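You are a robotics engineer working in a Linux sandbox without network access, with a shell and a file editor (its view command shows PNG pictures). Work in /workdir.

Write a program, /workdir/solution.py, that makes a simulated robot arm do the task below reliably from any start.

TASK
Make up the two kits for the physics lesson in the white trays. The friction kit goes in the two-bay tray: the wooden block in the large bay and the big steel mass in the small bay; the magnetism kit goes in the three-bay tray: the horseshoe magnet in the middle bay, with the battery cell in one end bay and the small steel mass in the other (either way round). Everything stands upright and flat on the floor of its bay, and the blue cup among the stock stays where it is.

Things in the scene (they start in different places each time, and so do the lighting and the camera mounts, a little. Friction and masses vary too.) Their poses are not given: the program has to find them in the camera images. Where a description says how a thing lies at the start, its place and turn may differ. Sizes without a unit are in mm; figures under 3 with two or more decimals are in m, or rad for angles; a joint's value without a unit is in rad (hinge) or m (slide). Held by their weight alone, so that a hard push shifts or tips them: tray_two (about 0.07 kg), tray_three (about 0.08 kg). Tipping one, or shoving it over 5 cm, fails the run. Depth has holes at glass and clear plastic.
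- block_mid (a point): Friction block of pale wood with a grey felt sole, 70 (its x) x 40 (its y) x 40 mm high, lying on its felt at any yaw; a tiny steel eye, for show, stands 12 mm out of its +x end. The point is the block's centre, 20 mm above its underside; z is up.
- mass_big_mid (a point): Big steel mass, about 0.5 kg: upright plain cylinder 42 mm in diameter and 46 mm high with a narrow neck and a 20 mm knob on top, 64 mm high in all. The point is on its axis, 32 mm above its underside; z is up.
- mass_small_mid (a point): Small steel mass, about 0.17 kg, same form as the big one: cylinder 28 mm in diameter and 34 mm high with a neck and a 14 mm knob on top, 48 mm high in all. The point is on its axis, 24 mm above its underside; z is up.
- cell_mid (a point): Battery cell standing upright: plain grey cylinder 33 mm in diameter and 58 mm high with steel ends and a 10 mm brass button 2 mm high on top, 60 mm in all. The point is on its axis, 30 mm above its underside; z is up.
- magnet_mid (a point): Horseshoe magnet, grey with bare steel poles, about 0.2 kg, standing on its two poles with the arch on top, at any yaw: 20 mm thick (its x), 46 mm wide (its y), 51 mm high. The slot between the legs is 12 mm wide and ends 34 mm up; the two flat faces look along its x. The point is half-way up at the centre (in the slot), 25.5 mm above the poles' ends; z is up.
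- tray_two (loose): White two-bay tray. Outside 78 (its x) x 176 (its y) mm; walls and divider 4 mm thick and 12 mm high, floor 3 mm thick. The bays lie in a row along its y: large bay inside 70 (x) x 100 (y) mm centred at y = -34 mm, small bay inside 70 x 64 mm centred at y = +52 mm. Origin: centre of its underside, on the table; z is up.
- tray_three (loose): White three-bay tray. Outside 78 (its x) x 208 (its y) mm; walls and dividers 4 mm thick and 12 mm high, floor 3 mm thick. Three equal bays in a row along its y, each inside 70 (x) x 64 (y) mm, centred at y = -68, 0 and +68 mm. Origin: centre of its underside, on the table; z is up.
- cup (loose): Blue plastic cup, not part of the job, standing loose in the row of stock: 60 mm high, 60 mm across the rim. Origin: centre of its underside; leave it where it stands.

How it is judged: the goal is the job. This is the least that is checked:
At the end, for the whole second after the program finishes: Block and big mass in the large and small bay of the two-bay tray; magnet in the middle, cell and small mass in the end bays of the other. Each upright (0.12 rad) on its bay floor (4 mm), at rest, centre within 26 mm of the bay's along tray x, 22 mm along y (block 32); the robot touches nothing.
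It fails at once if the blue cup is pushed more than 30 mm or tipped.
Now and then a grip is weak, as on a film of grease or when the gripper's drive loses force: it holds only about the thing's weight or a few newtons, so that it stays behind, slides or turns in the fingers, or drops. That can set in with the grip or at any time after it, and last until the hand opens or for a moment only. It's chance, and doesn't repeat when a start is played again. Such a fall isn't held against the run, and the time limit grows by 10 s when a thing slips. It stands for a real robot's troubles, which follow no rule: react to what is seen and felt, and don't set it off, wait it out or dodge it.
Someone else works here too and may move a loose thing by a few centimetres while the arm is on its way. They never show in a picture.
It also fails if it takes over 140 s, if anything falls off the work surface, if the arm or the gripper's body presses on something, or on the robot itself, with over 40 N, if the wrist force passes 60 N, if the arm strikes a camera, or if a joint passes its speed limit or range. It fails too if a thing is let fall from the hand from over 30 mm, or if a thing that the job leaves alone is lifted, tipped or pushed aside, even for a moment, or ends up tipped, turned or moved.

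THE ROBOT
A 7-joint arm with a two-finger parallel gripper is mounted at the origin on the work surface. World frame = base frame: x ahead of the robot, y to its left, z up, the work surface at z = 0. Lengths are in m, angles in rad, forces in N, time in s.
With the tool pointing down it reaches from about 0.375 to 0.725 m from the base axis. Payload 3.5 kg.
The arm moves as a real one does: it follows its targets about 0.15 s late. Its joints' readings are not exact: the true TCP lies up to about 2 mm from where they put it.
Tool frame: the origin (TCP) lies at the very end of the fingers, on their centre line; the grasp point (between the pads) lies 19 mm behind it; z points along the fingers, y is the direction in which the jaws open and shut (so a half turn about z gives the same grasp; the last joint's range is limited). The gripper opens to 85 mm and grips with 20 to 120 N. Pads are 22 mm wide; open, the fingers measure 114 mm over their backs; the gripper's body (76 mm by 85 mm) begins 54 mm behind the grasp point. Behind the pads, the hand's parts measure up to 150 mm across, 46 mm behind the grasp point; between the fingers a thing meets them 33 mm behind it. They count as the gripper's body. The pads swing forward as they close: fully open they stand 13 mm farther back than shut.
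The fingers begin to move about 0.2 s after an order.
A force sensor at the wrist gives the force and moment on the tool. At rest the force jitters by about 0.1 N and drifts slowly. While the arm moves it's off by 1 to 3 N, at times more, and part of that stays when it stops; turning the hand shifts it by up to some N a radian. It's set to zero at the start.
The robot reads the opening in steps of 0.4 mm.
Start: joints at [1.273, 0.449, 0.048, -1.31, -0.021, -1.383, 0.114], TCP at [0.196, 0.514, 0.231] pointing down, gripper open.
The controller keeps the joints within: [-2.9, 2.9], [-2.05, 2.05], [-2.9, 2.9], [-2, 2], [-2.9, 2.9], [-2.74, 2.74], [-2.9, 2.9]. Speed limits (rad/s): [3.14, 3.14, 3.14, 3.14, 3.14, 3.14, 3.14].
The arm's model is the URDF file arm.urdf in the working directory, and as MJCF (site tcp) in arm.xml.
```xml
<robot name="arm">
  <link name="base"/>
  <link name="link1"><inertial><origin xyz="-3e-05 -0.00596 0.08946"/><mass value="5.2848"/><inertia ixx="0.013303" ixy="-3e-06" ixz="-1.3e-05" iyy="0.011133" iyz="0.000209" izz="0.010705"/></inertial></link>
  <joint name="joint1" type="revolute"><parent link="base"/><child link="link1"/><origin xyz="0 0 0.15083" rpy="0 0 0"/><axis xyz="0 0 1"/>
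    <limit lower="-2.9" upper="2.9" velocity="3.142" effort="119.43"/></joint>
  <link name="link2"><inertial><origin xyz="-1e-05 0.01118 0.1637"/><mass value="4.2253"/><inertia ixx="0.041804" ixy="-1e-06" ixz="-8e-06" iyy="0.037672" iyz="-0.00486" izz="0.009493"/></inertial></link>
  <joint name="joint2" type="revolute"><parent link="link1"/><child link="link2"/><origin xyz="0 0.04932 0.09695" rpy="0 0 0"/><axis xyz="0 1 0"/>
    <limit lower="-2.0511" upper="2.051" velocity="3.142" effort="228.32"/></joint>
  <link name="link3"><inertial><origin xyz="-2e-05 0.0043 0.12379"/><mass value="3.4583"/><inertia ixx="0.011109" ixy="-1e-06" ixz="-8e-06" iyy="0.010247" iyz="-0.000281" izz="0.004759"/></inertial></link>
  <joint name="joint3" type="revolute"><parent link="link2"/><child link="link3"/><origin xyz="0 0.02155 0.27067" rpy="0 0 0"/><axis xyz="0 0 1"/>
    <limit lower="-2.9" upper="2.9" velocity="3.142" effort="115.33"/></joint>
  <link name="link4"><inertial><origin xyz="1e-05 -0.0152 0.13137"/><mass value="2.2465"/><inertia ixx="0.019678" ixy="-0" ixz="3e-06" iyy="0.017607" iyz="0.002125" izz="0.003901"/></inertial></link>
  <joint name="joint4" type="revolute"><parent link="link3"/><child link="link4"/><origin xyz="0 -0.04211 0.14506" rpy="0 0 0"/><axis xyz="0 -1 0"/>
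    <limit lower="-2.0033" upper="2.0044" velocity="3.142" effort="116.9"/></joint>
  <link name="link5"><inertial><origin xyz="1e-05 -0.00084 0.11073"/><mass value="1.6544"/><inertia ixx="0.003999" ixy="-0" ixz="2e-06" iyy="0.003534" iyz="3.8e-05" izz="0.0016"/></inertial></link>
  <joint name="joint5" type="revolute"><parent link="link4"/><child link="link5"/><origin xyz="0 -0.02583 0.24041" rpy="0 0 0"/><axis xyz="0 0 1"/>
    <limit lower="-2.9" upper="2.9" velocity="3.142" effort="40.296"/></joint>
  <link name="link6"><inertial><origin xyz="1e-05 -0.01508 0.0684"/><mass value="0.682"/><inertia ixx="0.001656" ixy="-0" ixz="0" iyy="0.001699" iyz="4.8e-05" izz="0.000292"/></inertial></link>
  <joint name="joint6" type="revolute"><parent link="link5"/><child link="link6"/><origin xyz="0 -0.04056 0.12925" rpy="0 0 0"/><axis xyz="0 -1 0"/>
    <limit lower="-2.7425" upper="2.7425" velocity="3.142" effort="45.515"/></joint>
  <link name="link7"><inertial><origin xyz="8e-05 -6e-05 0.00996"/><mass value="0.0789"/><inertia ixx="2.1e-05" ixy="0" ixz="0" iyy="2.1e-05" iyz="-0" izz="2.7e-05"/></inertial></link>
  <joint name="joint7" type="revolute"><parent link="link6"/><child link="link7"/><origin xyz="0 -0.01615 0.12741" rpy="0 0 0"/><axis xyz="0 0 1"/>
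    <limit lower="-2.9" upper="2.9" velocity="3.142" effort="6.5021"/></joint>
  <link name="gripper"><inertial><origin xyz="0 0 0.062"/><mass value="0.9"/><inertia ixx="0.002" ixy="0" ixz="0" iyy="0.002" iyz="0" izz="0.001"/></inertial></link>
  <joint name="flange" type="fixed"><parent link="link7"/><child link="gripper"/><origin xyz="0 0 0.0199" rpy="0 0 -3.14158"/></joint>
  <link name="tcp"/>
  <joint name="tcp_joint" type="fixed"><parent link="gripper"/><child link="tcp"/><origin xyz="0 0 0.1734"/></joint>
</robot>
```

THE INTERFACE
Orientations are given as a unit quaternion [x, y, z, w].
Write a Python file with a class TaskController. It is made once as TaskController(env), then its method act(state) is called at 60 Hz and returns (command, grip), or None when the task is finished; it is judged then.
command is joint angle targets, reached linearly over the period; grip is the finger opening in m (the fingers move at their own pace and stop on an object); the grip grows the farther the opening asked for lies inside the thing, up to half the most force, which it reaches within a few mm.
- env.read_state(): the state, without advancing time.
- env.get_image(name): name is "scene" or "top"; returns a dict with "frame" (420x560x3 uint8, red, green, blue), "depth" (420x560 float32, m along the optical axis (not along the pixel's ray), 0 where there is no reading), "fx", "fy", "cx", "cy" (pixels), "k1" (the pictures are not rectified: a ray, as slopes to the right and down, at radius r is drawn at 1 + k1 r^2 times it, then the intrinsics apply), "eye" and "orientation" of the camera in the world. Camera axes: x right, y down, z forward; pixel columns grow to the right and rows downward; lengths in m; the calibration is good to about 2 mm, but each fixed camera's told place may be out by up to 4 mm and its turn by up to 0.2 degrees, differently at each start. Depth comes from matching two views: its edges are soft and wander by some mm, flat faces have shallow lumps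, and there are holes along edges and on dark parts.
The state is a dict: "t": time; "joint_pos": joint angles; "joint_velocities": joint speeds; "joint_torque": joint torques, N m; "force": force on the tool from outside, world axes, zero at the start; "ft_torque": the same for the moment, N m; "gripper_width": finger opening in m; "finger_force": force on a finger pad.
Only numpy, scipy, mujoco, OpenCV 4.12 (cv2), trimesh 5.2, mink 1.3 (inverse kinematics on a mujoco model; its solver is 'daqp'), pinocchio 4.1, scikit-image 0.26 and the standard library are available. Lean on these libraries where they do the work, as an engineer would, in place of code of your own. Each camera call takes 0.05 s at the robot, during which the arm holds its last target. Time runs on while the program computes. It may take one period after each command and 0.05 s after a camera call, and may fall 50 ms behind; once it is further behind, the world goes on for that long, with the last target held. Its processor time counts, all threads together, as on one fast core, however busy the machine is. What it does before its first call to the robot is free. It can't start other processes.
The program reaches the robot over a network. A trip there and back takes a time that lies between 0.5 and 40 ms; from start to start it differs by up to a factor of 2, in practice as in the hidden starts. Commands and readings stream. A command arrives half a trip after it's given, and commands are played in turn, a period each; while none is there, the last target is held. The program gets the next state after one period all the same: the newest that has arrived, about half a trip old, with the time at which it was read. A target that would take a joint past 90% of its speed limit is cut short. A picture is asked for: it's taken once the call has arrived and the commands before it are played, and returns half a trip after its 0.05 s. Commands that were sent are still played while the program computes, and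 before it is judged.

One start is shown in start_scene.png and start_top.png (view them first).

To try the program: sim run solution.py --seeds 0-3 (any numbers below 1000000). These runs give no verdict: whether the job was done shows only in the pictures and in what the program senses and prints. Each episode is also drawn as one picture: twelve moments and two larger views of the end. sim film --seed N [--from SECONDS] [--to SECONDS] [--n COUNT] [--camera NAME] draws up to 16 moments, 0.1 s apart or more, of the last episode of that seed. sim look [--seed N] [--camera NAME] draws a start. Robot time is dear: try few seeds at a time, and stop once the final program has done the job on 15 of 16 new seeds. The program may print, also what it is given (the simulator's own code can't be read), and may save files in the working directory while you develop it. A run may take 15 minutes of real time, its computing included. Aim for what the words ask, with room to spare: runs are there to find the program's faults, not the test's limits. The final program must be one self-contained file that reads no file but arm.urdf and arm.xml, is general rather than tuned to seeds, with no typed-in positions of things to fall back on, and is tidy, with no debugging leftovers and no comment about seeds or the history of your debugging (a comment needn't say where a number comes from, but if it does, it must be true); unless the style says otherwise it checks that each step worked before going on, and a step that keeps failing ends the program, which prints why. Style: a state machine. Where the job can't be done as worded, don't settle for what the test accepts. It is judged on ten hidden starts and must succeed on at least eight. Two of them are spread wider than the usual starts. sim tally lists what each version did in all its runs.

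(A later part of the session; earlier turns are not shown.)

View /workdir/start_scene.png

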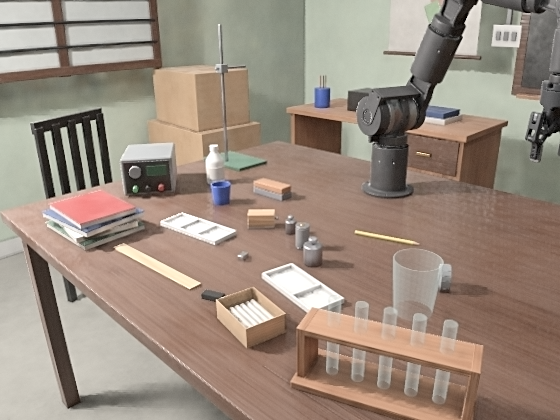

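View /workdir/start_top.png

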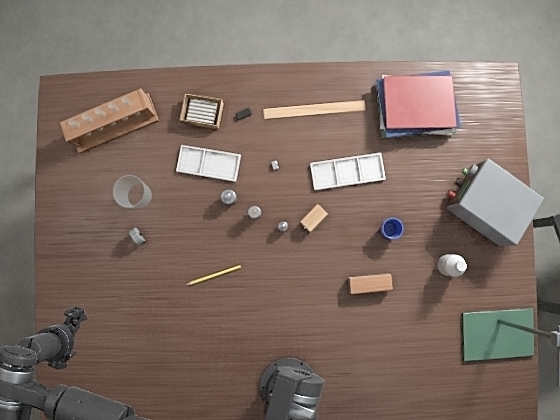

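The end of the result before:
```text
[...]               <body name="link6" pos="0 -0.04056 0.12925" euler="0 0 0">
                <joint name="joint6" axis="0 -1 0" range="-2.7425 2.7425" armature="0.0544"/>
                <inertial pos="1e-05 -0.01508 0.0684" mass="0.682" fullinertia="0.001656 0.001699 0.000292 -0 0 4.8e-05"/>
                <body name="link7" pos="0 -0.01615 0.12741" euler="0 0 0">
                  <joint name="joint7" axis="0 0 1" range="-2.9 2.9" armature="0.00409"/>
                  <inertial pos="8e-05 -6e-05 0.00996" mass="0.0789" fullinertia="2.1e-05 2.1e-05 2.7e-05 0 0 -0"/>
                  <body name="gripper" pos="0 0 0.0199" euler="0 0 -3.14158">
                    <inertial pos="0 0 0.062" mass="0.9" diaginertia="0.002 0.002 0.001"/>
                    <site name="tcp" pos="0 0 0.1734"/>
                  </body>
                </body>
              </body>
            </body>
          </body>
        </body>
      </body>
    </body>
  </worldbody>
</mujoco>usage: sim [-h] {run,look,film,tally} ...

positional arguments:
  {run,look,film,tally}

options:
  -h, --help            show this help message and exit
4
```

```bash
cd /workdir; sim run --help; sim look --help; sim film --help; sim tally; for s in 1 2 3 4 5 6; do sim look --seed $s --camera top; done; ls pics
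```

```text
usage: sim run [-h] [--seeds SEEDS] [--film] program

positional arguments:
  program

options:
  -h, --help     show this help message and exit
  --seeds SEEDS
  --film
usage: sim look [-h] [--seed SEED] [--camera CAMERA]

options:
  -h, --help       show this help message and exit
  --seed SEED
  --camera CAMERA
usage: sim film [-h] [--seed SEED] [--from START] [--to STOP] [--n N]
                [--camera CAMERA]

options:
  -h, --help       show this help message and exit
  --seed SEED
  --from START
  --to STOP
  --n N
  --camera CAMERA
no runs yet
picture: /workdir/pics/look_1.png
picture: /workdir/pics/look_2.png
picture: /workdir/pics/look_3.png
picture: /workdir/pics/look_4.png
picture: /workdir/pics/look_5.png
picture: /workdir/pics/look_6.png
look_1.png
look_2.png
look_3.png
look_4.png
look_5.png
look_6.png
```

```bash
cd /workdir; mkdir -p data dev; cat > dev/grab.py <<'E'
import numpy as np, pickle, time, os
class TaskController:
    def __init__(s, env):
        s.env=env
        st=env.read_state()
        d={'state':st}
        for n in ('top','scene'):
            d[n]=[env.get_image(n) for _ in range(3)]
        k=len([f for f in os.listdir('/workdir/data') if f.startswith('g')])
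        pickle.dump(d,open('/workdir/data/g%d_%d.pkl'%(k,os.getpid()),'wb'))
        print(k, st, {k:v for k,v in d['top'][0].items() if k not in('frame','depth')}, {k:v for k,v in d['scene'][0].items() if k not in('frame','depth')})
    def act(s,st): return None
E
sim run dev/grab.py --seeds 0-1; ls data; python -c "
import cv2,numpy as np
im=[cv2.imread(f'pics/look_{i}.png') for i in range(1,7)];print(im[0].shape)
cv2.imwrite('dev/m.png',np.vstack([np.hstack(im[:3]),np.hstack(im[3:])]))"
```

View /workdir/dev/m.png

```text
seed 0: ran (1.69 s)
  peaks (forces smoothed over 0.04 s; joint_speed as a share of its limit): {'wrist_N': 0.01, 'joint_speed': 0.0}
  printed:
    1 {'t': 0.0, 'joint_pos': array([ 1.2718721 ,  0.45127862,  0.0504919 , -1.31236741, -0.01753815,
           -1.38119413,  0.1144533 ]), 'joint_velocities': array([-7.96494973e-04, -4.66669966e-04, -5.37998380e-04, -4.84020842e-05,
            3.39954289e-04,  1.03477918e-03,  3.23429503e-04]), 'joint_torque': array([-5.76638176e-03, -3.26493373e+01, -2.25353220e+00,  1.40025617e+01,
           -1.27093926e+00, -1.15805336e-02,  9.27744554e-03]), 'force': array([0., 0., 0.]), 'ft_torque': array([-0.00138404, -0.00089525, -0.00208182]), 'finger_force': 0.0, 'gripper_width': 0.085555} {'fx': 515.6857998636732, 'fy': 515.6857998636732, 'cx': 280.88146885391654, 'cy': 209.78687523044044, 'k1': -0.1655200661328729, 'eye': array([ 3.85303284e-01, -6.35661632e-04,  1.46190074e+00]), 'orientation': array([-0.70449569,  0.70864439, -0.02807828,  0.02684337])} {'fx': 477.4720169334012, 'fy': 477.4720169334012, 'cx': 282.07458671477195, 'cy': 208.02125983106941, 'k1': -0.08884844434221986, 'eye': array([1.24605609, 0.79584078, 0.54078153]), 'orientation': array([ 0.31368291,  0.78033759, -0.50032337, -0.20579796])}
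seed 1: ran (1.72 s)
  peaks (forces smoothed over 0.04 s; joint_speed as a share of its limit): {'wrist_N': 0.01, 'joint_speed': 0.0}
  printed:
    0 {'t': 0.0, 'joint_pos': array([ 1.27188326,  0.45128884,  0.05047634, -1.31237852, -0.017535  ,
           -1.38116462,  0.11443125]), 'joint_velocities': array([-0.00069364, -0.00020546,  0.00080391,  0.00056007,  0.00042824,
            0.0005009 ,  0.00052494]), 'joint_torque': array([-4.97375766e-03, -3.26434395e+01, -2.25069687e+00,  1.40095825e+01,
           -1.26568550e+00, -9.31533597e-03,  9.18510066e-03]), 'force': array([0., 0., 0.]), 'ft_torque': array([ 0.00205436, -0.00470029,  0.00139063]), 'finger_force': 0.0, 'gripper_width': 0.085555} {'fx': 515.6857998636732, 'fy': 515.6857998636732, 'cx': 280.88146885391654, 'cy': 209.78687523044044, 'k1': -0.1655200661328729, 'eye': array([0.37027081, 0.00918192, 1.48454813]), 'orientation': array([-0.69926138,  0.71359491, -0.02973183,  0.03052597])} {'fx': 477.4720169334012, 'fy': 477.4720169334012, 'cx': 282.07458671477195, 'cy': 208.02125983106941, 'k1': -0.08884844434221986, 'eye': array([1.24798428, 0.77384282, 0.50432239]), 'orientation': array([ 0.32031594,  0.77246503, -0.50494083, -0.21384629])}
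2 run
g0_1247.pkl
g1_1249.pkl
(420, 560, 3)
```

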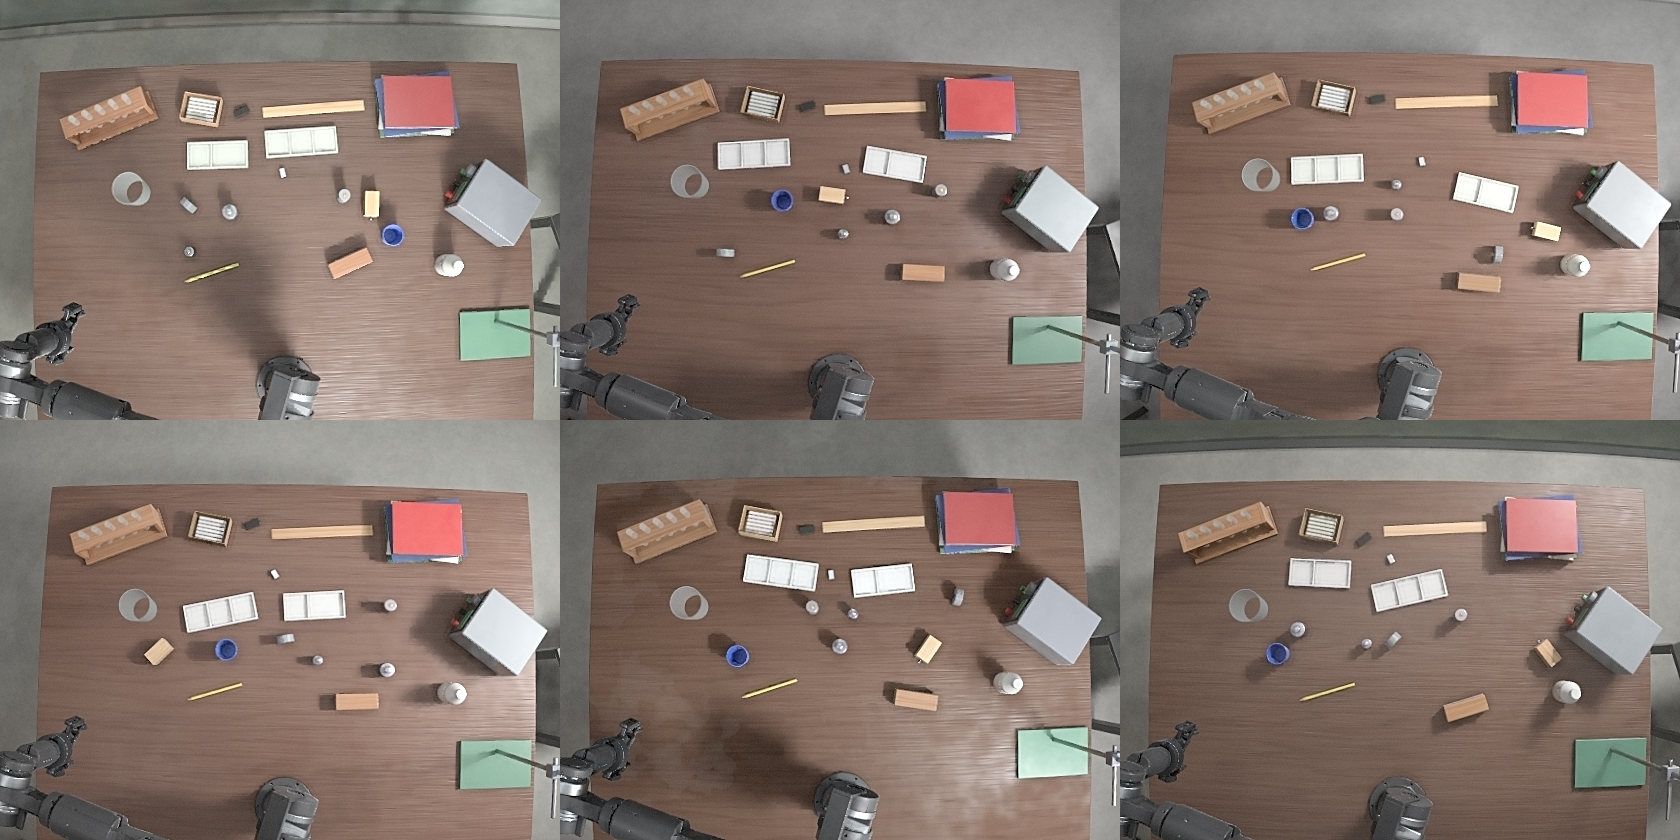

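```bash
cd /workdir; mv data/g1_1249.pkl data/s0.pkl; mv data/g0_1247.pkl data/s1.pkl; cat > dev/v.py <<'E'
import numpy as np,pickle,cv2,sys
from scipy.spatial.transform import Rotation as R
def cloud(im,depth=None):
    h,w=im['depth'].shape
    u,v=np.meshgrid(np.arange(w),np.arange(h))
    xd=(u-im['cx'])/im['fx'];yd=(v-im['cy'])/im['fy']
    x,y=xd.copy(),yd.copy()
    for _ in range(20):
        s=1+im['k1']*(x*x+y*y);x=xd/s;y=yd/s
    d=im['depth'] if depth is None else depth
    P=np.dstack([x*d,y*d,d])@R.from_quat(im['orientation']).as_matrix().T+im['eye']
    P[d==0]=np.nan
    return P
if __name__=='__main__':
  d=pickle.load(open(sys.argv[1],'rb'))
  for n,sl in(('top',np.s_[120:300,100:480]),('scene',np.s_[150:330,110:490])):
    im=d[n][0];P=cloud(im)
    z=P[...,2]
    c=cv2.applyColorMap(np.clip((np.nan_to_num(z)+.01)/.08*255,0,255).astype(np.uint8),cv2.COLORMAP_TURBO);c[np.isnan(z)]=0
    o=np.vstack([im['frame'][...,::-1][sl],c[sl]])
    cv2.imwrite(f'dev/{n}.png',cv2.resize(o,None,fx=4,fy=4,interpolation=cv2.INTER_NEAREST))
    z2=cloud(d[n][1])[...,2]
    m=np.abs(z)<.01
    print(n,np.nanmedian(z[sl]),np.nanstd(z[sl][m[sl]]),np.nanstd((z-z2)[sl][m[sl]]),np.abs(im['frame'].astype(int)-d[n][1]['frame']).mean())
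E
python dev/v.py data/s0.pkl
```

View /workdir/dev/top.png

View /workdir/dev/scene.png

```text
top 0.0010994572393567825 0.0037304645936998477 0.004732816233222478 1.873156179138322
scene 0.00490895044267714 0.002509016026071736 0.002139190454596508 1.4480824829931973
```

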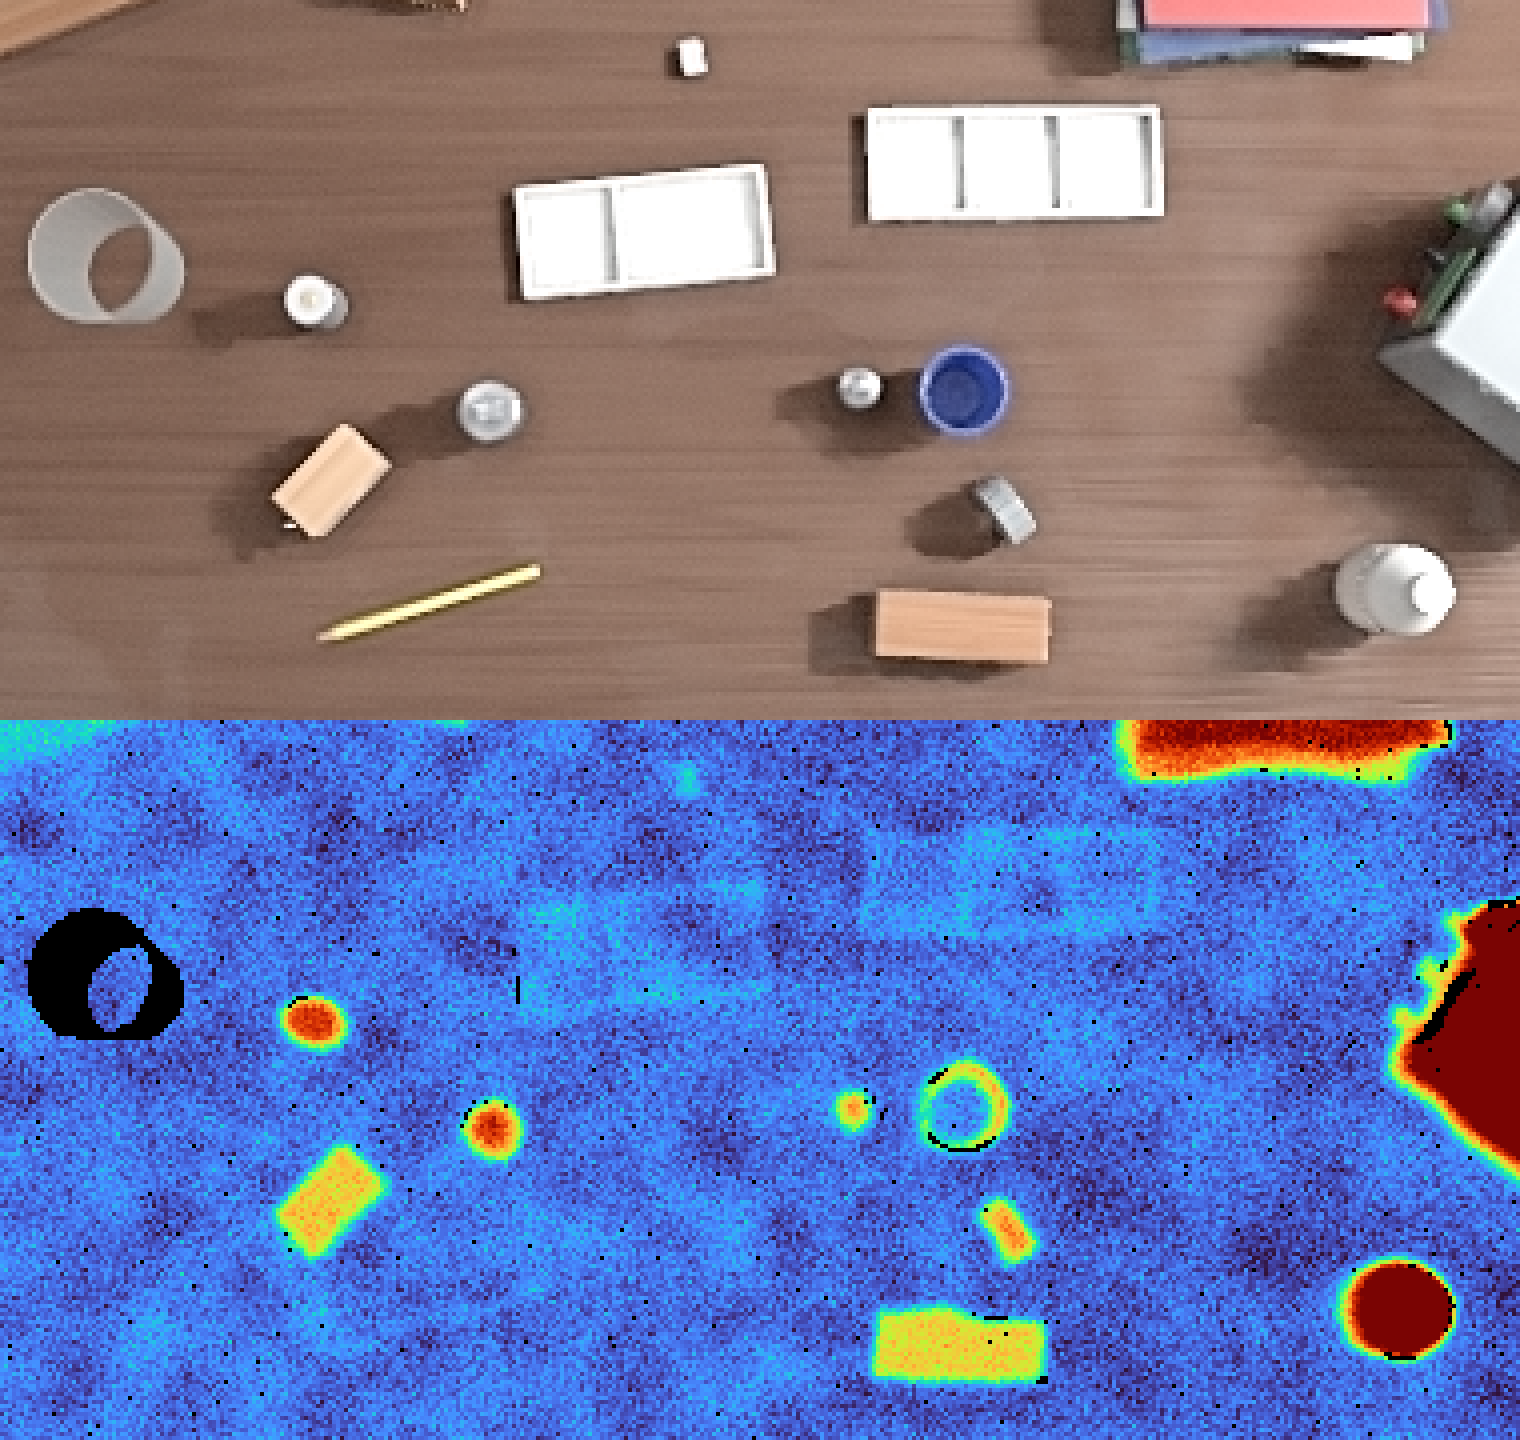

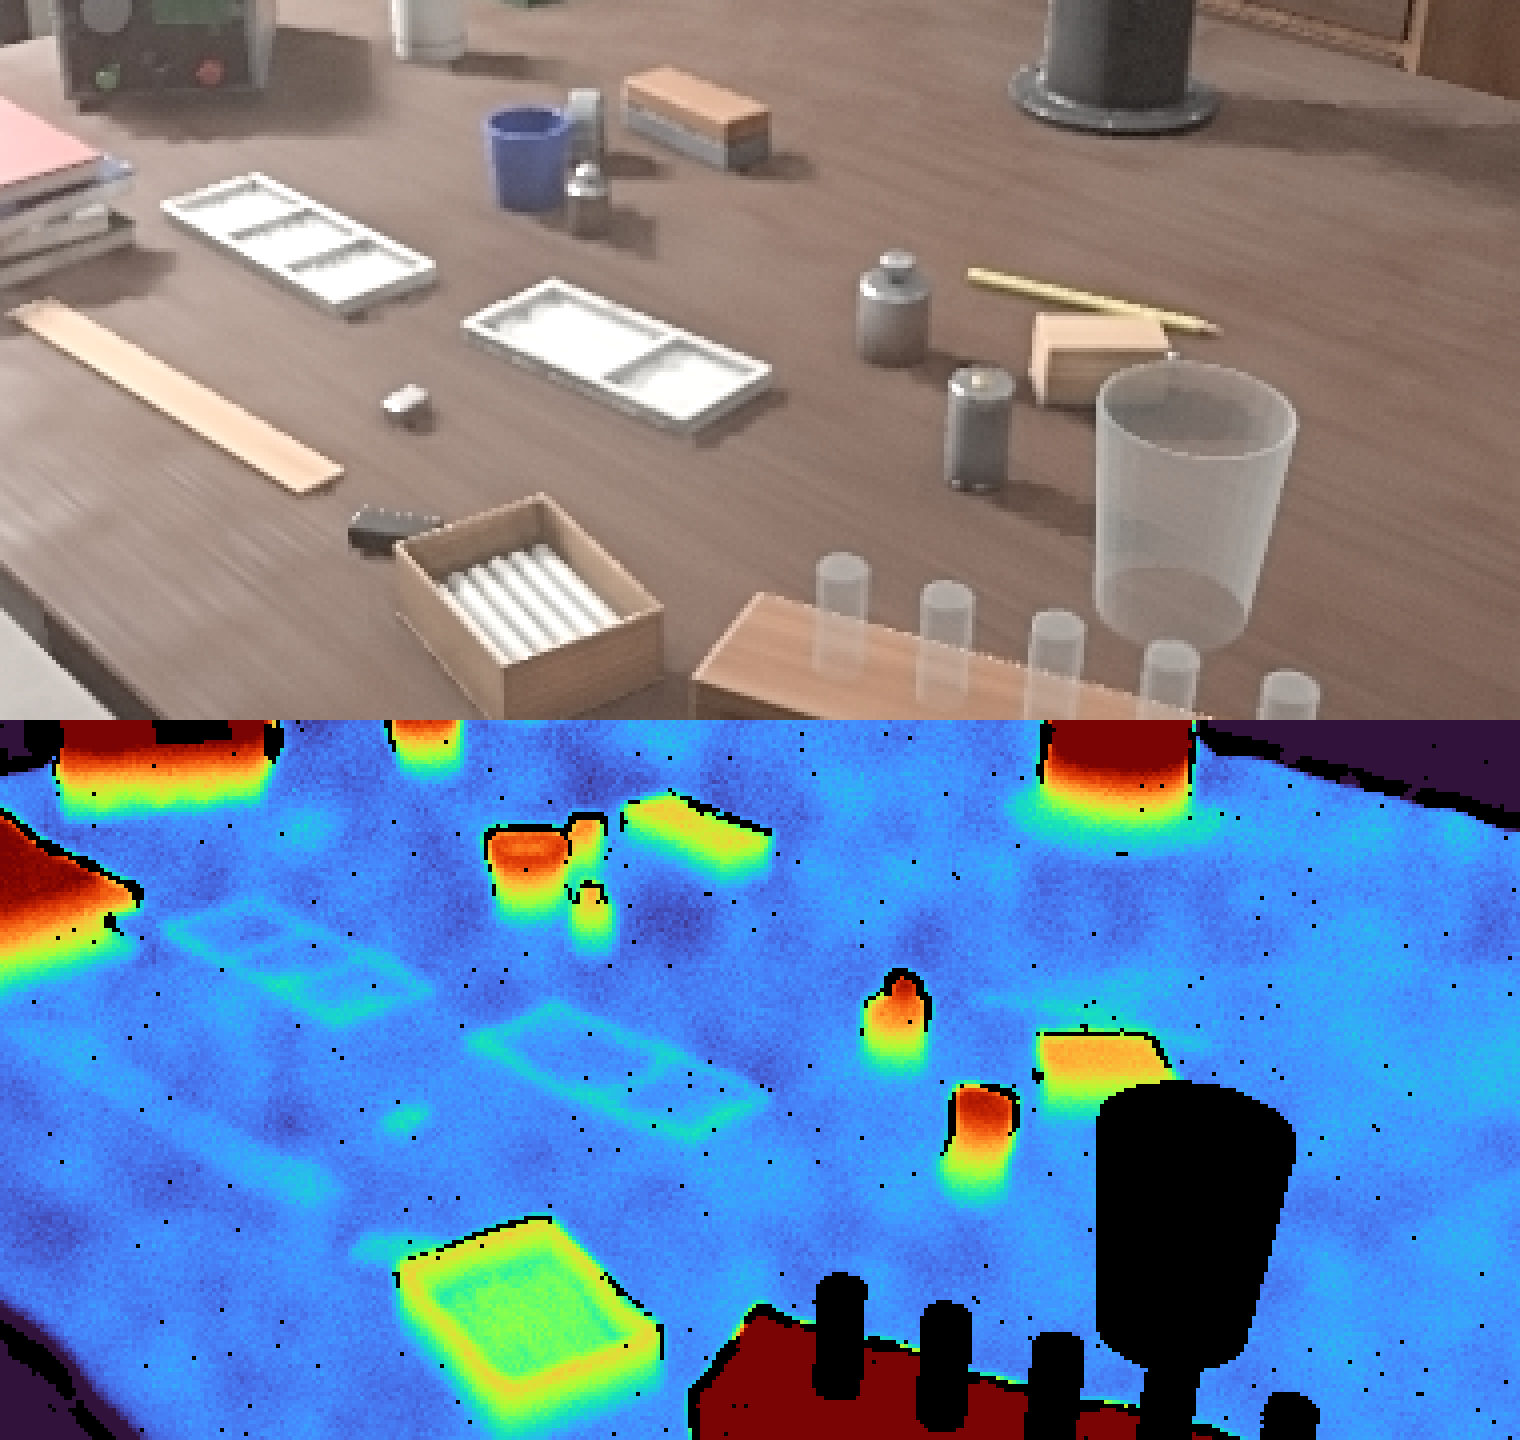

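```bash
cd /workdir; cat > dev/grab.py <<'E'
import numpy as np, pickle, time, os
class TaskController:
    def __init__(s, env):
        d={'top':[env.get_image('top') for _ in range(5)],'scene':[env.get_image('scene') for _ in range(2)]}
        f='/workdir/data/g%d.pkl'%os.getpid()
        pickle.dump(d,open(f,'wb'))
        print(f, env.read_state()['t'])
    def act(s,st): return None
E
time sim run dev/grab.py --seeds 2-21 > dev/log; awk '/^seed/{s=$2; sub(":","",s)} /pkl/{print "mv "$1" data/s"s".pkl"}' dev/log | sh; head -8 dev/log; ls data
python -c "
import cv2,numpy as np,pickle
im=[pickle.load(open(f'data/s{i}.pkl','rb'))['top'][0]['frame'][70:330,80:500,::-1] for i in range(2,22)]
cv2.imwrite('dev/m.png',np.vstack([np.hstack(im[i:i+4]) for i in range(0,20,4)]))"
```

View /workdir/dev/m.png

```text
seed 2: ran (1.75 s)
  peaks (forces smoothed over 0.04 s; joint_speed as a share of its limit): {'wrist_N': 0.01, 'joint_speed': 0.0}
  printed:
    /workdir/data/g1795.pkl 0.4417
seed 3: ran (1.77 s)
  peaks (forces smoothed over 0.04 s; joint_speed as a share of its limit): {'wrist_N': 0.01, 'joint_speed': 0.0}
  printed:
    /workdir/data/g1799.pkl 0.4583
s0.pkl
s1.pkl
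s10.pkl
s11.pkl
s12.pkl
s13.pkl
s14.pkl
s15.pkl
s16.pkl
s17.pkl
s18.pkl
s19.pkl
s2.pkl
s20.pkl
s21.pkl
s3.pkl
s4.pkl
s5.pkl
s6.pkl
s7.pkl
s8.pkl
s9.pkl

real	1m0.958s
user	0m0.045s
sys	0m0.010s
```

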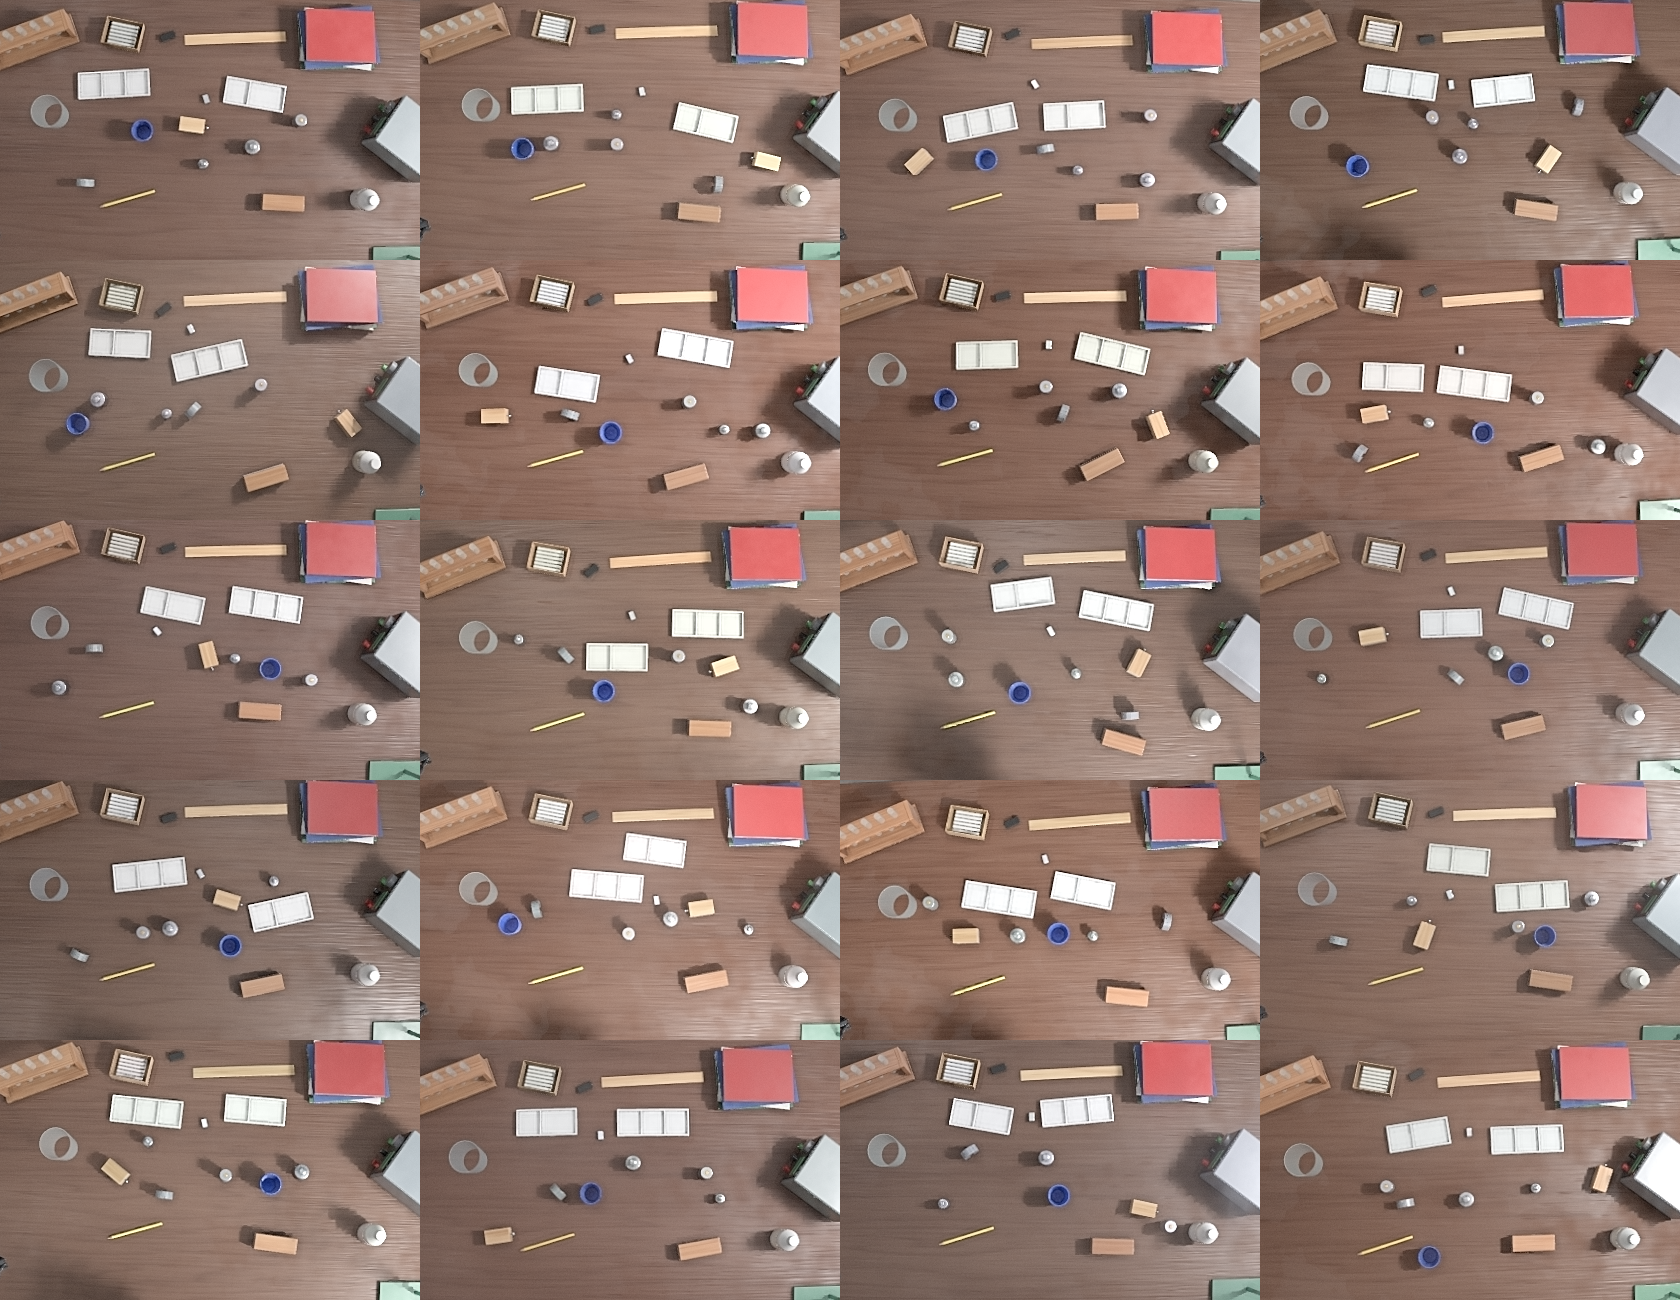

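```bash
cd /workdir; cat > dev/c.py <<'E'
import numpy as np,pickle,cv2,sys
from v import cloud
from scipy import ndimage as ni
rows=[]
for s in range(22):
    d=pickle.load(open(f'../data/s{s}.pkl','rb'))
    out=[]
    for cam in('top','scene'):
        D=np.array([i['depth'] for i in d[cam]]);n=(D>0).sum(0);D=D.sum(0)/np.maximum(n,1)
        P=cloud(d[cam][0],D)
        m=(np.abs(P[...,2])<.012)&(P[...,0]>0.1)&(P[...,0]<.85)&(np.abs(P[...,1])<.6)
        for it in range(3):
            A=np.c_[P[m][:,:2]-[.5,0],np.ones(m.sum())];c=np.linalg.lstsq(A,P[m][:,2],rcond=None)[0]
            r=P[...,2]-((P[...,0]-.5)*c[0]+P[...,1]*c[1]+c[2]);m&=np.abs(r)<.005
        out+=list(np.round(c*1000,1))+[round(r[m].std()*1000,1)]
        if cam=='top': Z=r;PT=P
    print(s,np.array(out))
    F=np.mean([i['frame'] for i in d['top']],0).astype(np.uint8)
    L,n=ni.label(np.nan_to_num(Z)>.02);row=[]
    for k in range(1,n+1):
        m=L==k;c=np.nanmean(PT[m],0)
        if 30<m.sum()<500 and .42<np.hypot(*c[:2])<.75 and abs(c[1])<.5 and c[2]<.07:
            v,u=map(int,ni.center_of_mass(m));sl=np.s_[v-18:v+18,u-18:u+18]
            if F[sl][18,18,2]>F[sl][18,18,0]+30.: continue
            z=cv2.applyColorMap(np.clip((np.nan_to_num(Z[sl])+.01)/.08*255,0,255).astype(np.uint8),cv2.COLORMAP_TURBO)
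            row.append((m.sum(),np.hstack([F[sl][...,::-1],z])))
    row=[r[1] for r in sorted(row,key=lambda r:r[0])][:5]
    while len(row)<5: row.append(row[0]*0)
    rows.append(np.hstack(row))
cv2.imwrite('m.png',cv2.resize(np.vstack(rows[4:14]),None,fx=4.5,fy=4.5,interpolation=cv2.INTER_CUBIC))
E
cd dev; python c.py
```

View /workdir/dev/m.png

```text
0 [ 0.7  1.6  0.7  2.2 -1.   2.9  4.1  1.8]
1 [-0.4  4.1 -1.7  2.2  5.9  3.6 -5.8  1.9]
2 [ 4.1 -0.2  1.2  2.1  4.6  4.6 -4.9  1.8]
3 [-0.2 -2.5  5.8  2.1  4.  -0.9  0.9  1.9]
4 [ 0.2 -0.2 -3.7  2.1  1.7  1.5  1.9  1.9]
5 [ 0.3  1.  -2.7  2.1  1.9 -0.4  2.5  2. ]
6 [ 1.3 -3.  -2.7  2.1  4.1  0.4  0.3  2. ]
7 [ 3.1 -0.9 -1.4  2.1  0.7  1.2  0.1  1.9]
8 [ 0.1  0.1  0.6  2.1  6.  -1.8 -2.3  1.9]
9 [ 1.1 -0.6  3.8  2.1  4.8  3.9 -4.1  1.9]
10 [-0.3  2.1  0.5  2.1  6.   1.9 -1.   1.9]
11 [-1.6 -0.9  1.8  2.1  2.2  0.2 -0.6  1.9]
12 [ 2.   1.4  1.2  2.   7.4 -1.5 -0.5  2. ]
13 [ 2.8 -0.4  0.7  2.1  5.3 -0.3  0.1  1.9]
14 [ 0.2 -1.4 -1.3  2.1  4.5  3.8 -2.7  1.8]
15 [-0.7  1.5  1.2  2.1  4.4  4.6 -3.9  1.8]
16 [ 0.9 -2.1 -0.5  2.1  3.8  3.1 -4.9  1.9]
17 [-0.2  1.  -6.8  2.   4.4  0.6 -0.9  1.8]
18 [ 1.6  2.   0.4  2.1  6.9  1.5 -3.3  1.9]
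19 [ 1.8  1.4 -2.8  2.   1.1  0.4  2.3  2. ]
20 [-0.1 -4.   1.9  2.1  5.6 -0.2  0.7  1.9]
21 [ 2.9  3.7  1.6  2.   4.4  2.5 -0.7  1.8]
```

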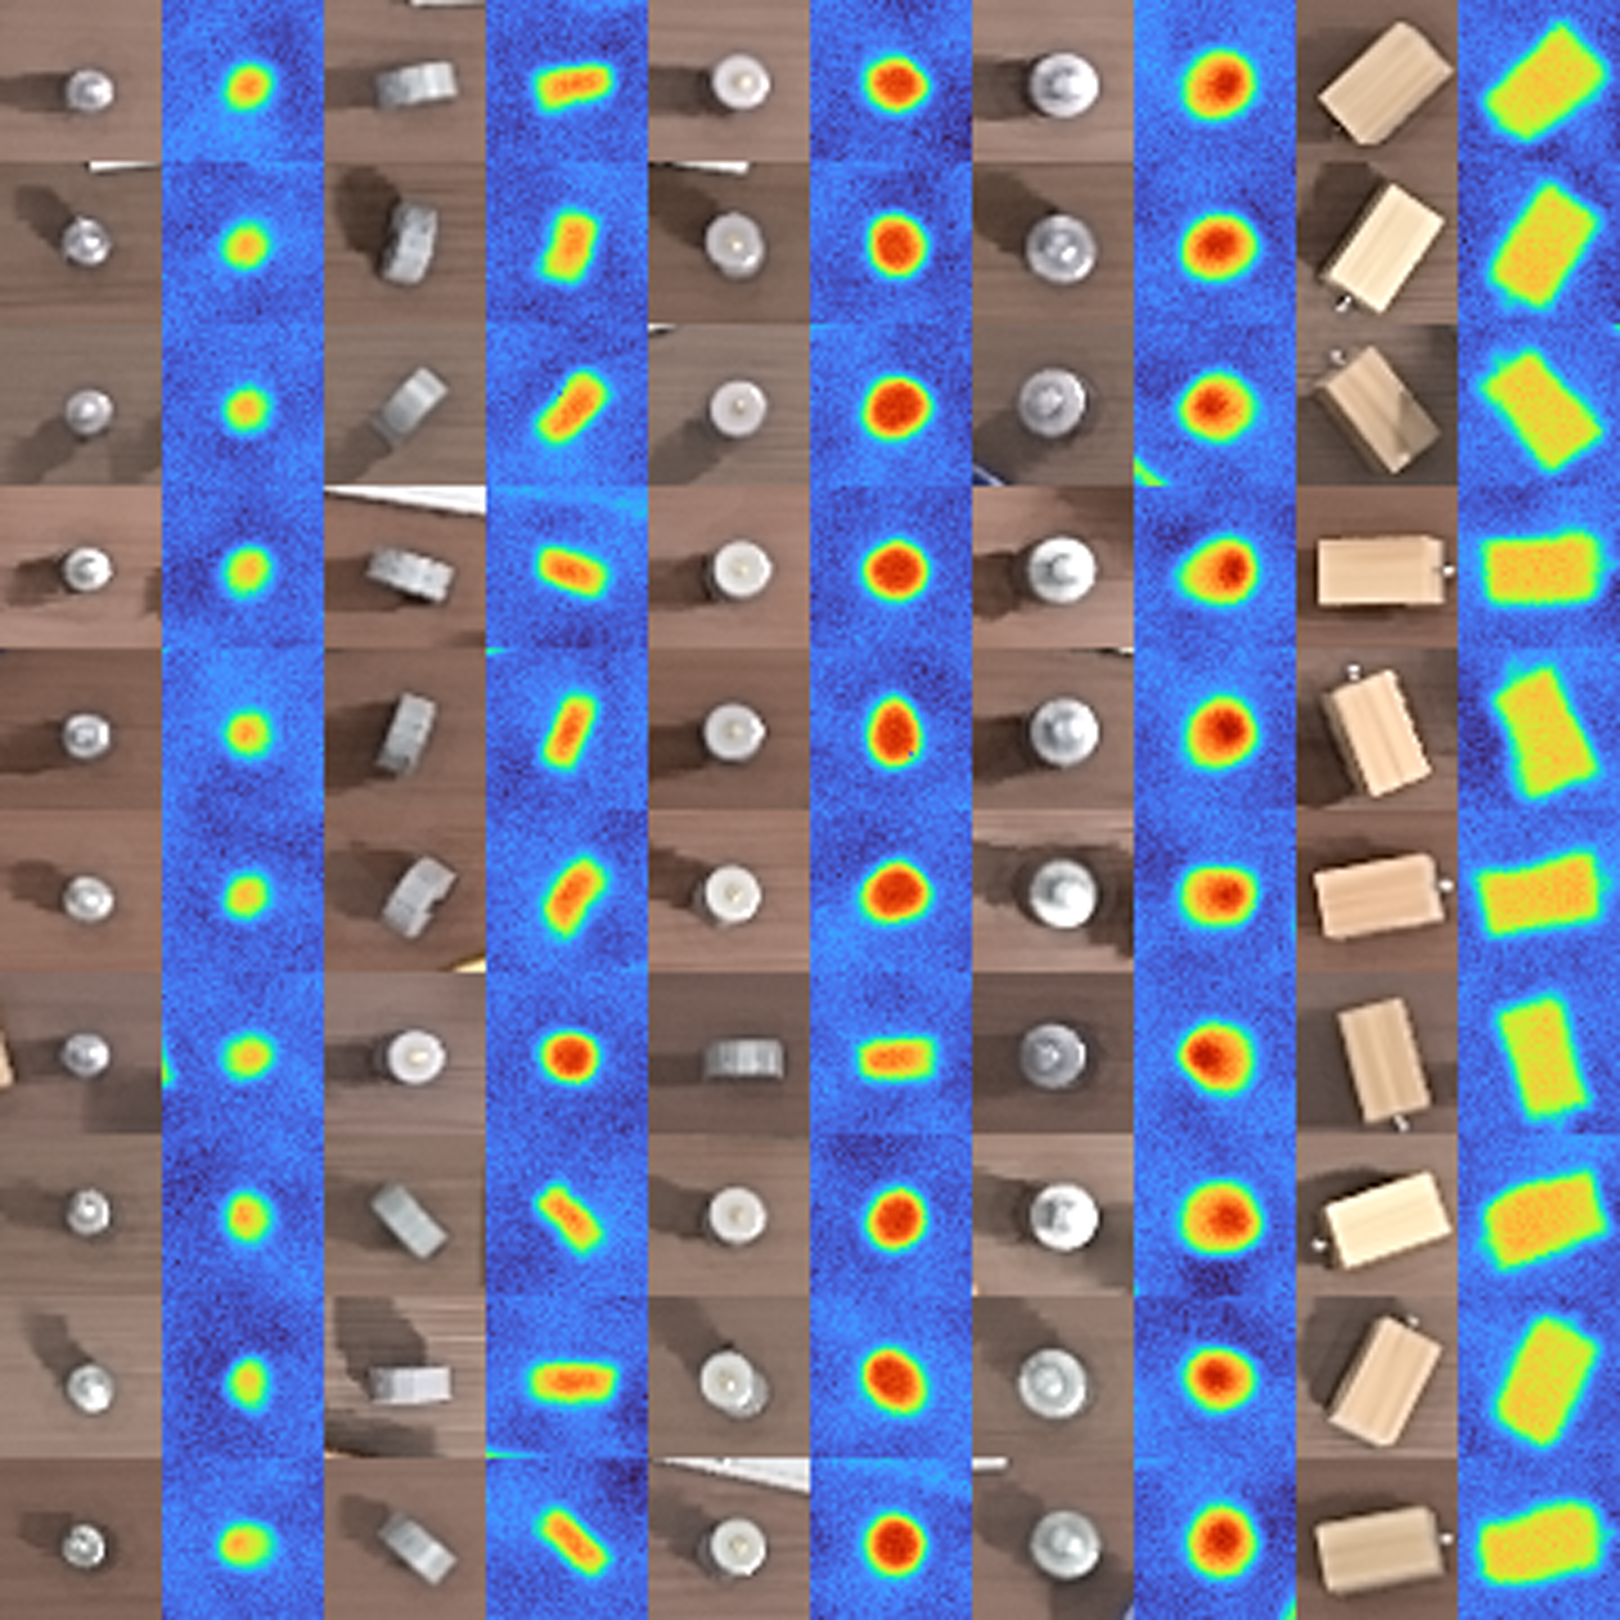

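```bash
cd /workdir/dev; cat > b.py <<'E'
import numpy as np,pickle,cv2,sys
from v import cloud
from scipy.spatial.transform import Rotation as R
from scipy import ndimage as ni
def proj(im,P):
    c=(P-im['eye'])@R.from_quat(im['orientation']).as_matrix();x=c[...,:2]/c[...,2:];x=x*(1+im['k1']*(x**2).sum(-1,keepdims=True))
    return x*im['fx']+[im['cx'],im['cy']]
tiles=[];res=[]
for s in range(22):
    d=pickle.load(open(f'../data/s{s}.pkl','rb'))
    D=np.array([i['depth'] for i in d['top']]);n=(D>0).sum(0);D=D.sum(0)/np.maximum(n,1)
    F=np.mean([i['frame'] for i in d['top']],0).astype(np.float32)
    im=dict(d['top'][0]);out=[]
    for lev in(0,1):
        if lev:
            P=cloud(im,D);m=(np.abs(P[...,2])<.014)&(P[...,0]>-0.05)&(P[...,0]<.9)&(np.abs(P[...,1])<.65)
            for it in range(3):
                A=np.c_[P[m][:,:2]-im['eye'][:2],np.ones(m.sum())];c=np.linalg.lstsq(A,P[m][:,2],rcond=None)[0]
                r=P[...,2]-((P[...,:2]-im['eye'][:2])@c[:2]+c[2]);m&=np.abs(r)<.005
            im['orientation']=(R.from_rotvec([-c[1],c[0],0])*R.from_quat(im['orientation'])).as_quat();im['eye']=im['eye']-[0,0,c[2]]
        g=np.arange(-.12,.12,.001);X,Y=np.meshgrid(-g,-g,indexing='ij')
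        uv=proj(im,np.dstack([X,Y,X*0+.0])).astype(np.float32)
        T=cv2.remap(F,uv[...,0],uv[...,1],cv2.INTER_CUBIC)
        ch=(T[...,0]-T[...,2])/(T.sum(2)+10)
        a=np.radians(np.arange(-110,35,3));best=None
        ch=ni.gaussian_filter(ch,1)
        dx,dy=np.meshgrid(np.arange(-14,14.1,.5),np.arange(-14,14.1,.5))
        a=np.radians(np.arange(-30,100,3))
        for rad in (77,78,79,80,81,82,83) if len(sys.argv)<2 else [float(sys.argv[1])]:
            f=lambda r:ni.map_coordinates(ch,[120-dx[...,None]-r*np.cos(a),120-dy[...,None]-r*np.sin(a)],order=1)
            sc=(f(rad+2)-f(rad-2)).mean(-1);k=sc.argmax()
            if best is None or sc.flat[k]>best[0]:best=(sc.flat[k],dx.flat[k],dy.flat[k],rad)
        out+=best
    res.append(out);print(s,np.round(out,2))
    cv2.circle(T,(120,120),80,(0,255,0));tiles.append(np.clip(T[...,::-1]*1.4,0,255))
print(np.mean(res,0).round(2),np.std(res,0).round(2))
cv2.imwrite('m.png',np.vstack([np.hstack(tiles[i:i+6]) for i in(0,6,12)]))
E
python b.py
cat > r.py <<'E'
import mujoco,numpy as np
from scipy.optimize import minimize
m=mujoco.MjModel.from_xml_path('../arm.xml');d=mujoco.MjData(m)
def fk(q): d.qpos[:]=q;mujoco.mj_kinematics(m,d);return d.site_xpos[0].copy(),d.site_xmat[0].reshape(3,3).copy()
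print(fk([1.273, 0.449, 0.048, -1.31, -0.021, -1.383, 0.114]))
for z in(.017,.1,.2,.3):
  for sg in(1,-1):
    r=minimize(lambda q:sg*np.hypot(*fk(q)[0][:2]),[0,.6,0,-1.4,0,-1.1,0],bounds=[(0,0),(-2,2),(0,0),(-1.97,-.3),(0,0),(-2.7,2.7),(0,0)],constraints={'type':'eq','fun':lambda q:[fk(q)[0][2]-z,fk(q)[1][0,2]]})
    print(z,abs(r.fun).round(3),r.x.round(2))
E
python r.py
```

View /workdir/dev/m.png

```text
0 [6.0e-02 2.0e+00 3.0e+00 8.3e+01 6.0e-02 1.5e+00 1.0e+00 8.3e+01]
1 [ 4.0e-02 -5.5e+00  7.0e+00  8.3e+01  4.0e-02 -4.5e+00  1.0e+00  8.3e+01]
2 [ 6.0e-02  4.5e+00 -5.0e-01  8.3e+01  6.0e-02 -1.0e+00  0.0e+00  8.3e+01]
3 [ 5.0e-02  1.5e+00 -1.5e+00  8.0e+01  5.0e-02  3.0e+00  2.0e+00  8.0e+01]
4 [ 5.0e-02 -2.5e+00  1.5e+00  8.1e+01  5.0e-02 -2.5e+00  2.0e+00  8.1e+01]
5 [ 6.0e-02 -1.0e+00  2.5e+00  8.2e+01  6.0e-02 -1.0e+00  2.5e+00  8.1e+01]
6 [ 4.0e-02 -1.5e+00 -5.0e+00  8.3e+01  4.0e-02 -3.5e+00  0.0e+00  8.3e+01]
7 [ 6.0e-02 -1.5e+00 -3.5e+00  8.3e+01  6.0e-02 -6.0e+00 -2.0e+00  8.3e+01]
8 [ 7.0e-02 -1.0e+00 -1.0e+00  8.3e+01  7.0e-02 -1.0e+00 -1.0e+00  8.3e+01]
9 [6.0e-02 6.5e+00 4.0e+00 8.0e+01 6.0e-02 6.0e+00 4.5e+00 8.0e+01]
10 [ 4.0e-02  0.0e+00  1.0e+00  8.2e+01  4.0e-02  1.0e+00 -2.0e+00  8.2e+01]
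11 [ 5.0e-02 -5.5e+00 -1.0e+00  8.1e+01  5.0e-02 -2.0e+00  1.0e+00  8.0e+01]
12 [5.0e-02 3.5e+00 4.5e+00 7.9e+01 5.0e-02 1.5e+00 2.0e+00 7.9e+01]
13 [5.0e-02 2.5e+00 5.0e-01 8.1e+01 5.0e-02 0.0e+00 2.0e+00 8.0e+01]
14 [ 5.e-02 -2.e+00  3.e+00  8.e+01  5.e-02 -2.e+00  5.e+00  8.e+01]
15 [ 4.0e-02 -2.5e+00  2.0e+00  8.2e+01  4.0e-02  0.0e+00  0.0e+00  8.2e+01]
16 [ 7.0e-02 -1.0e+00 -2.0e+00  8.0e+01  7.0e-02 -3.5e+00  5.0e-01  8.1e+01]
17 [ 4.0e-02 -5.5e+00  3.0e+00  8.3e+01  4.0e-02 -6.0e+00  1.5e+00  8.3e+01]
18 [5.0e-02 1.0e+00 3.0e+00 8.1e+01 5.0e-02 1.0e+00 1.0e+00 8.0e+01]
19 [ 5.0e-02  3.0e+00  1.5e+00  8.2e+01  5.0e-02  1.0e+00 -5.0e-01  8.2e+01]
20 [ 4.0e-02 -2.0e+00 -4.5e+00  8.2e+01  4.0e-02  0.0e+00  5.0e-01  8.2e+01]
21 [ 6.0e-02  1.5e+00  5.0e+00  8.3e+01  6.0e-02 -1.5e+00  0.0e+00  8.3e+01]
[ 5.000e-02 -2.500e-01  1.020e+00  8.168e+01  5.000e-02 -8.900e-01
  9.500e-01  8.155e+01] [0.01 3.14 3.05 1.26 0.01 2.79 1.7  1.34]
(array([0.19587378, 0.51400183, 0.2311845 ]), array([[ 3.56613927e-01,  9.34251828e-01, -1.70472325e-04],
       [ 9.34251842e-01, -3.56613908e-01,  1.30714026e-04],
       [ 6.13270153e-05, -2.05878526e-04, -9.99999977e-01]]))
[ WARN:0@15.430] global loadsave.cpp:1063 imwrite_ Unsupported depth image for selected encoder is fallbacked to CV_8U.
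Traceback (most recent call last):
  File "/workdir/dev/r.py", line 9, in <module>
    print(z,abs(r.fun).round(3),r.x.round(2))
            ^^^^^^^^^^^^^^^^
AttributeError: 'float' object has no attribute 'round'
```

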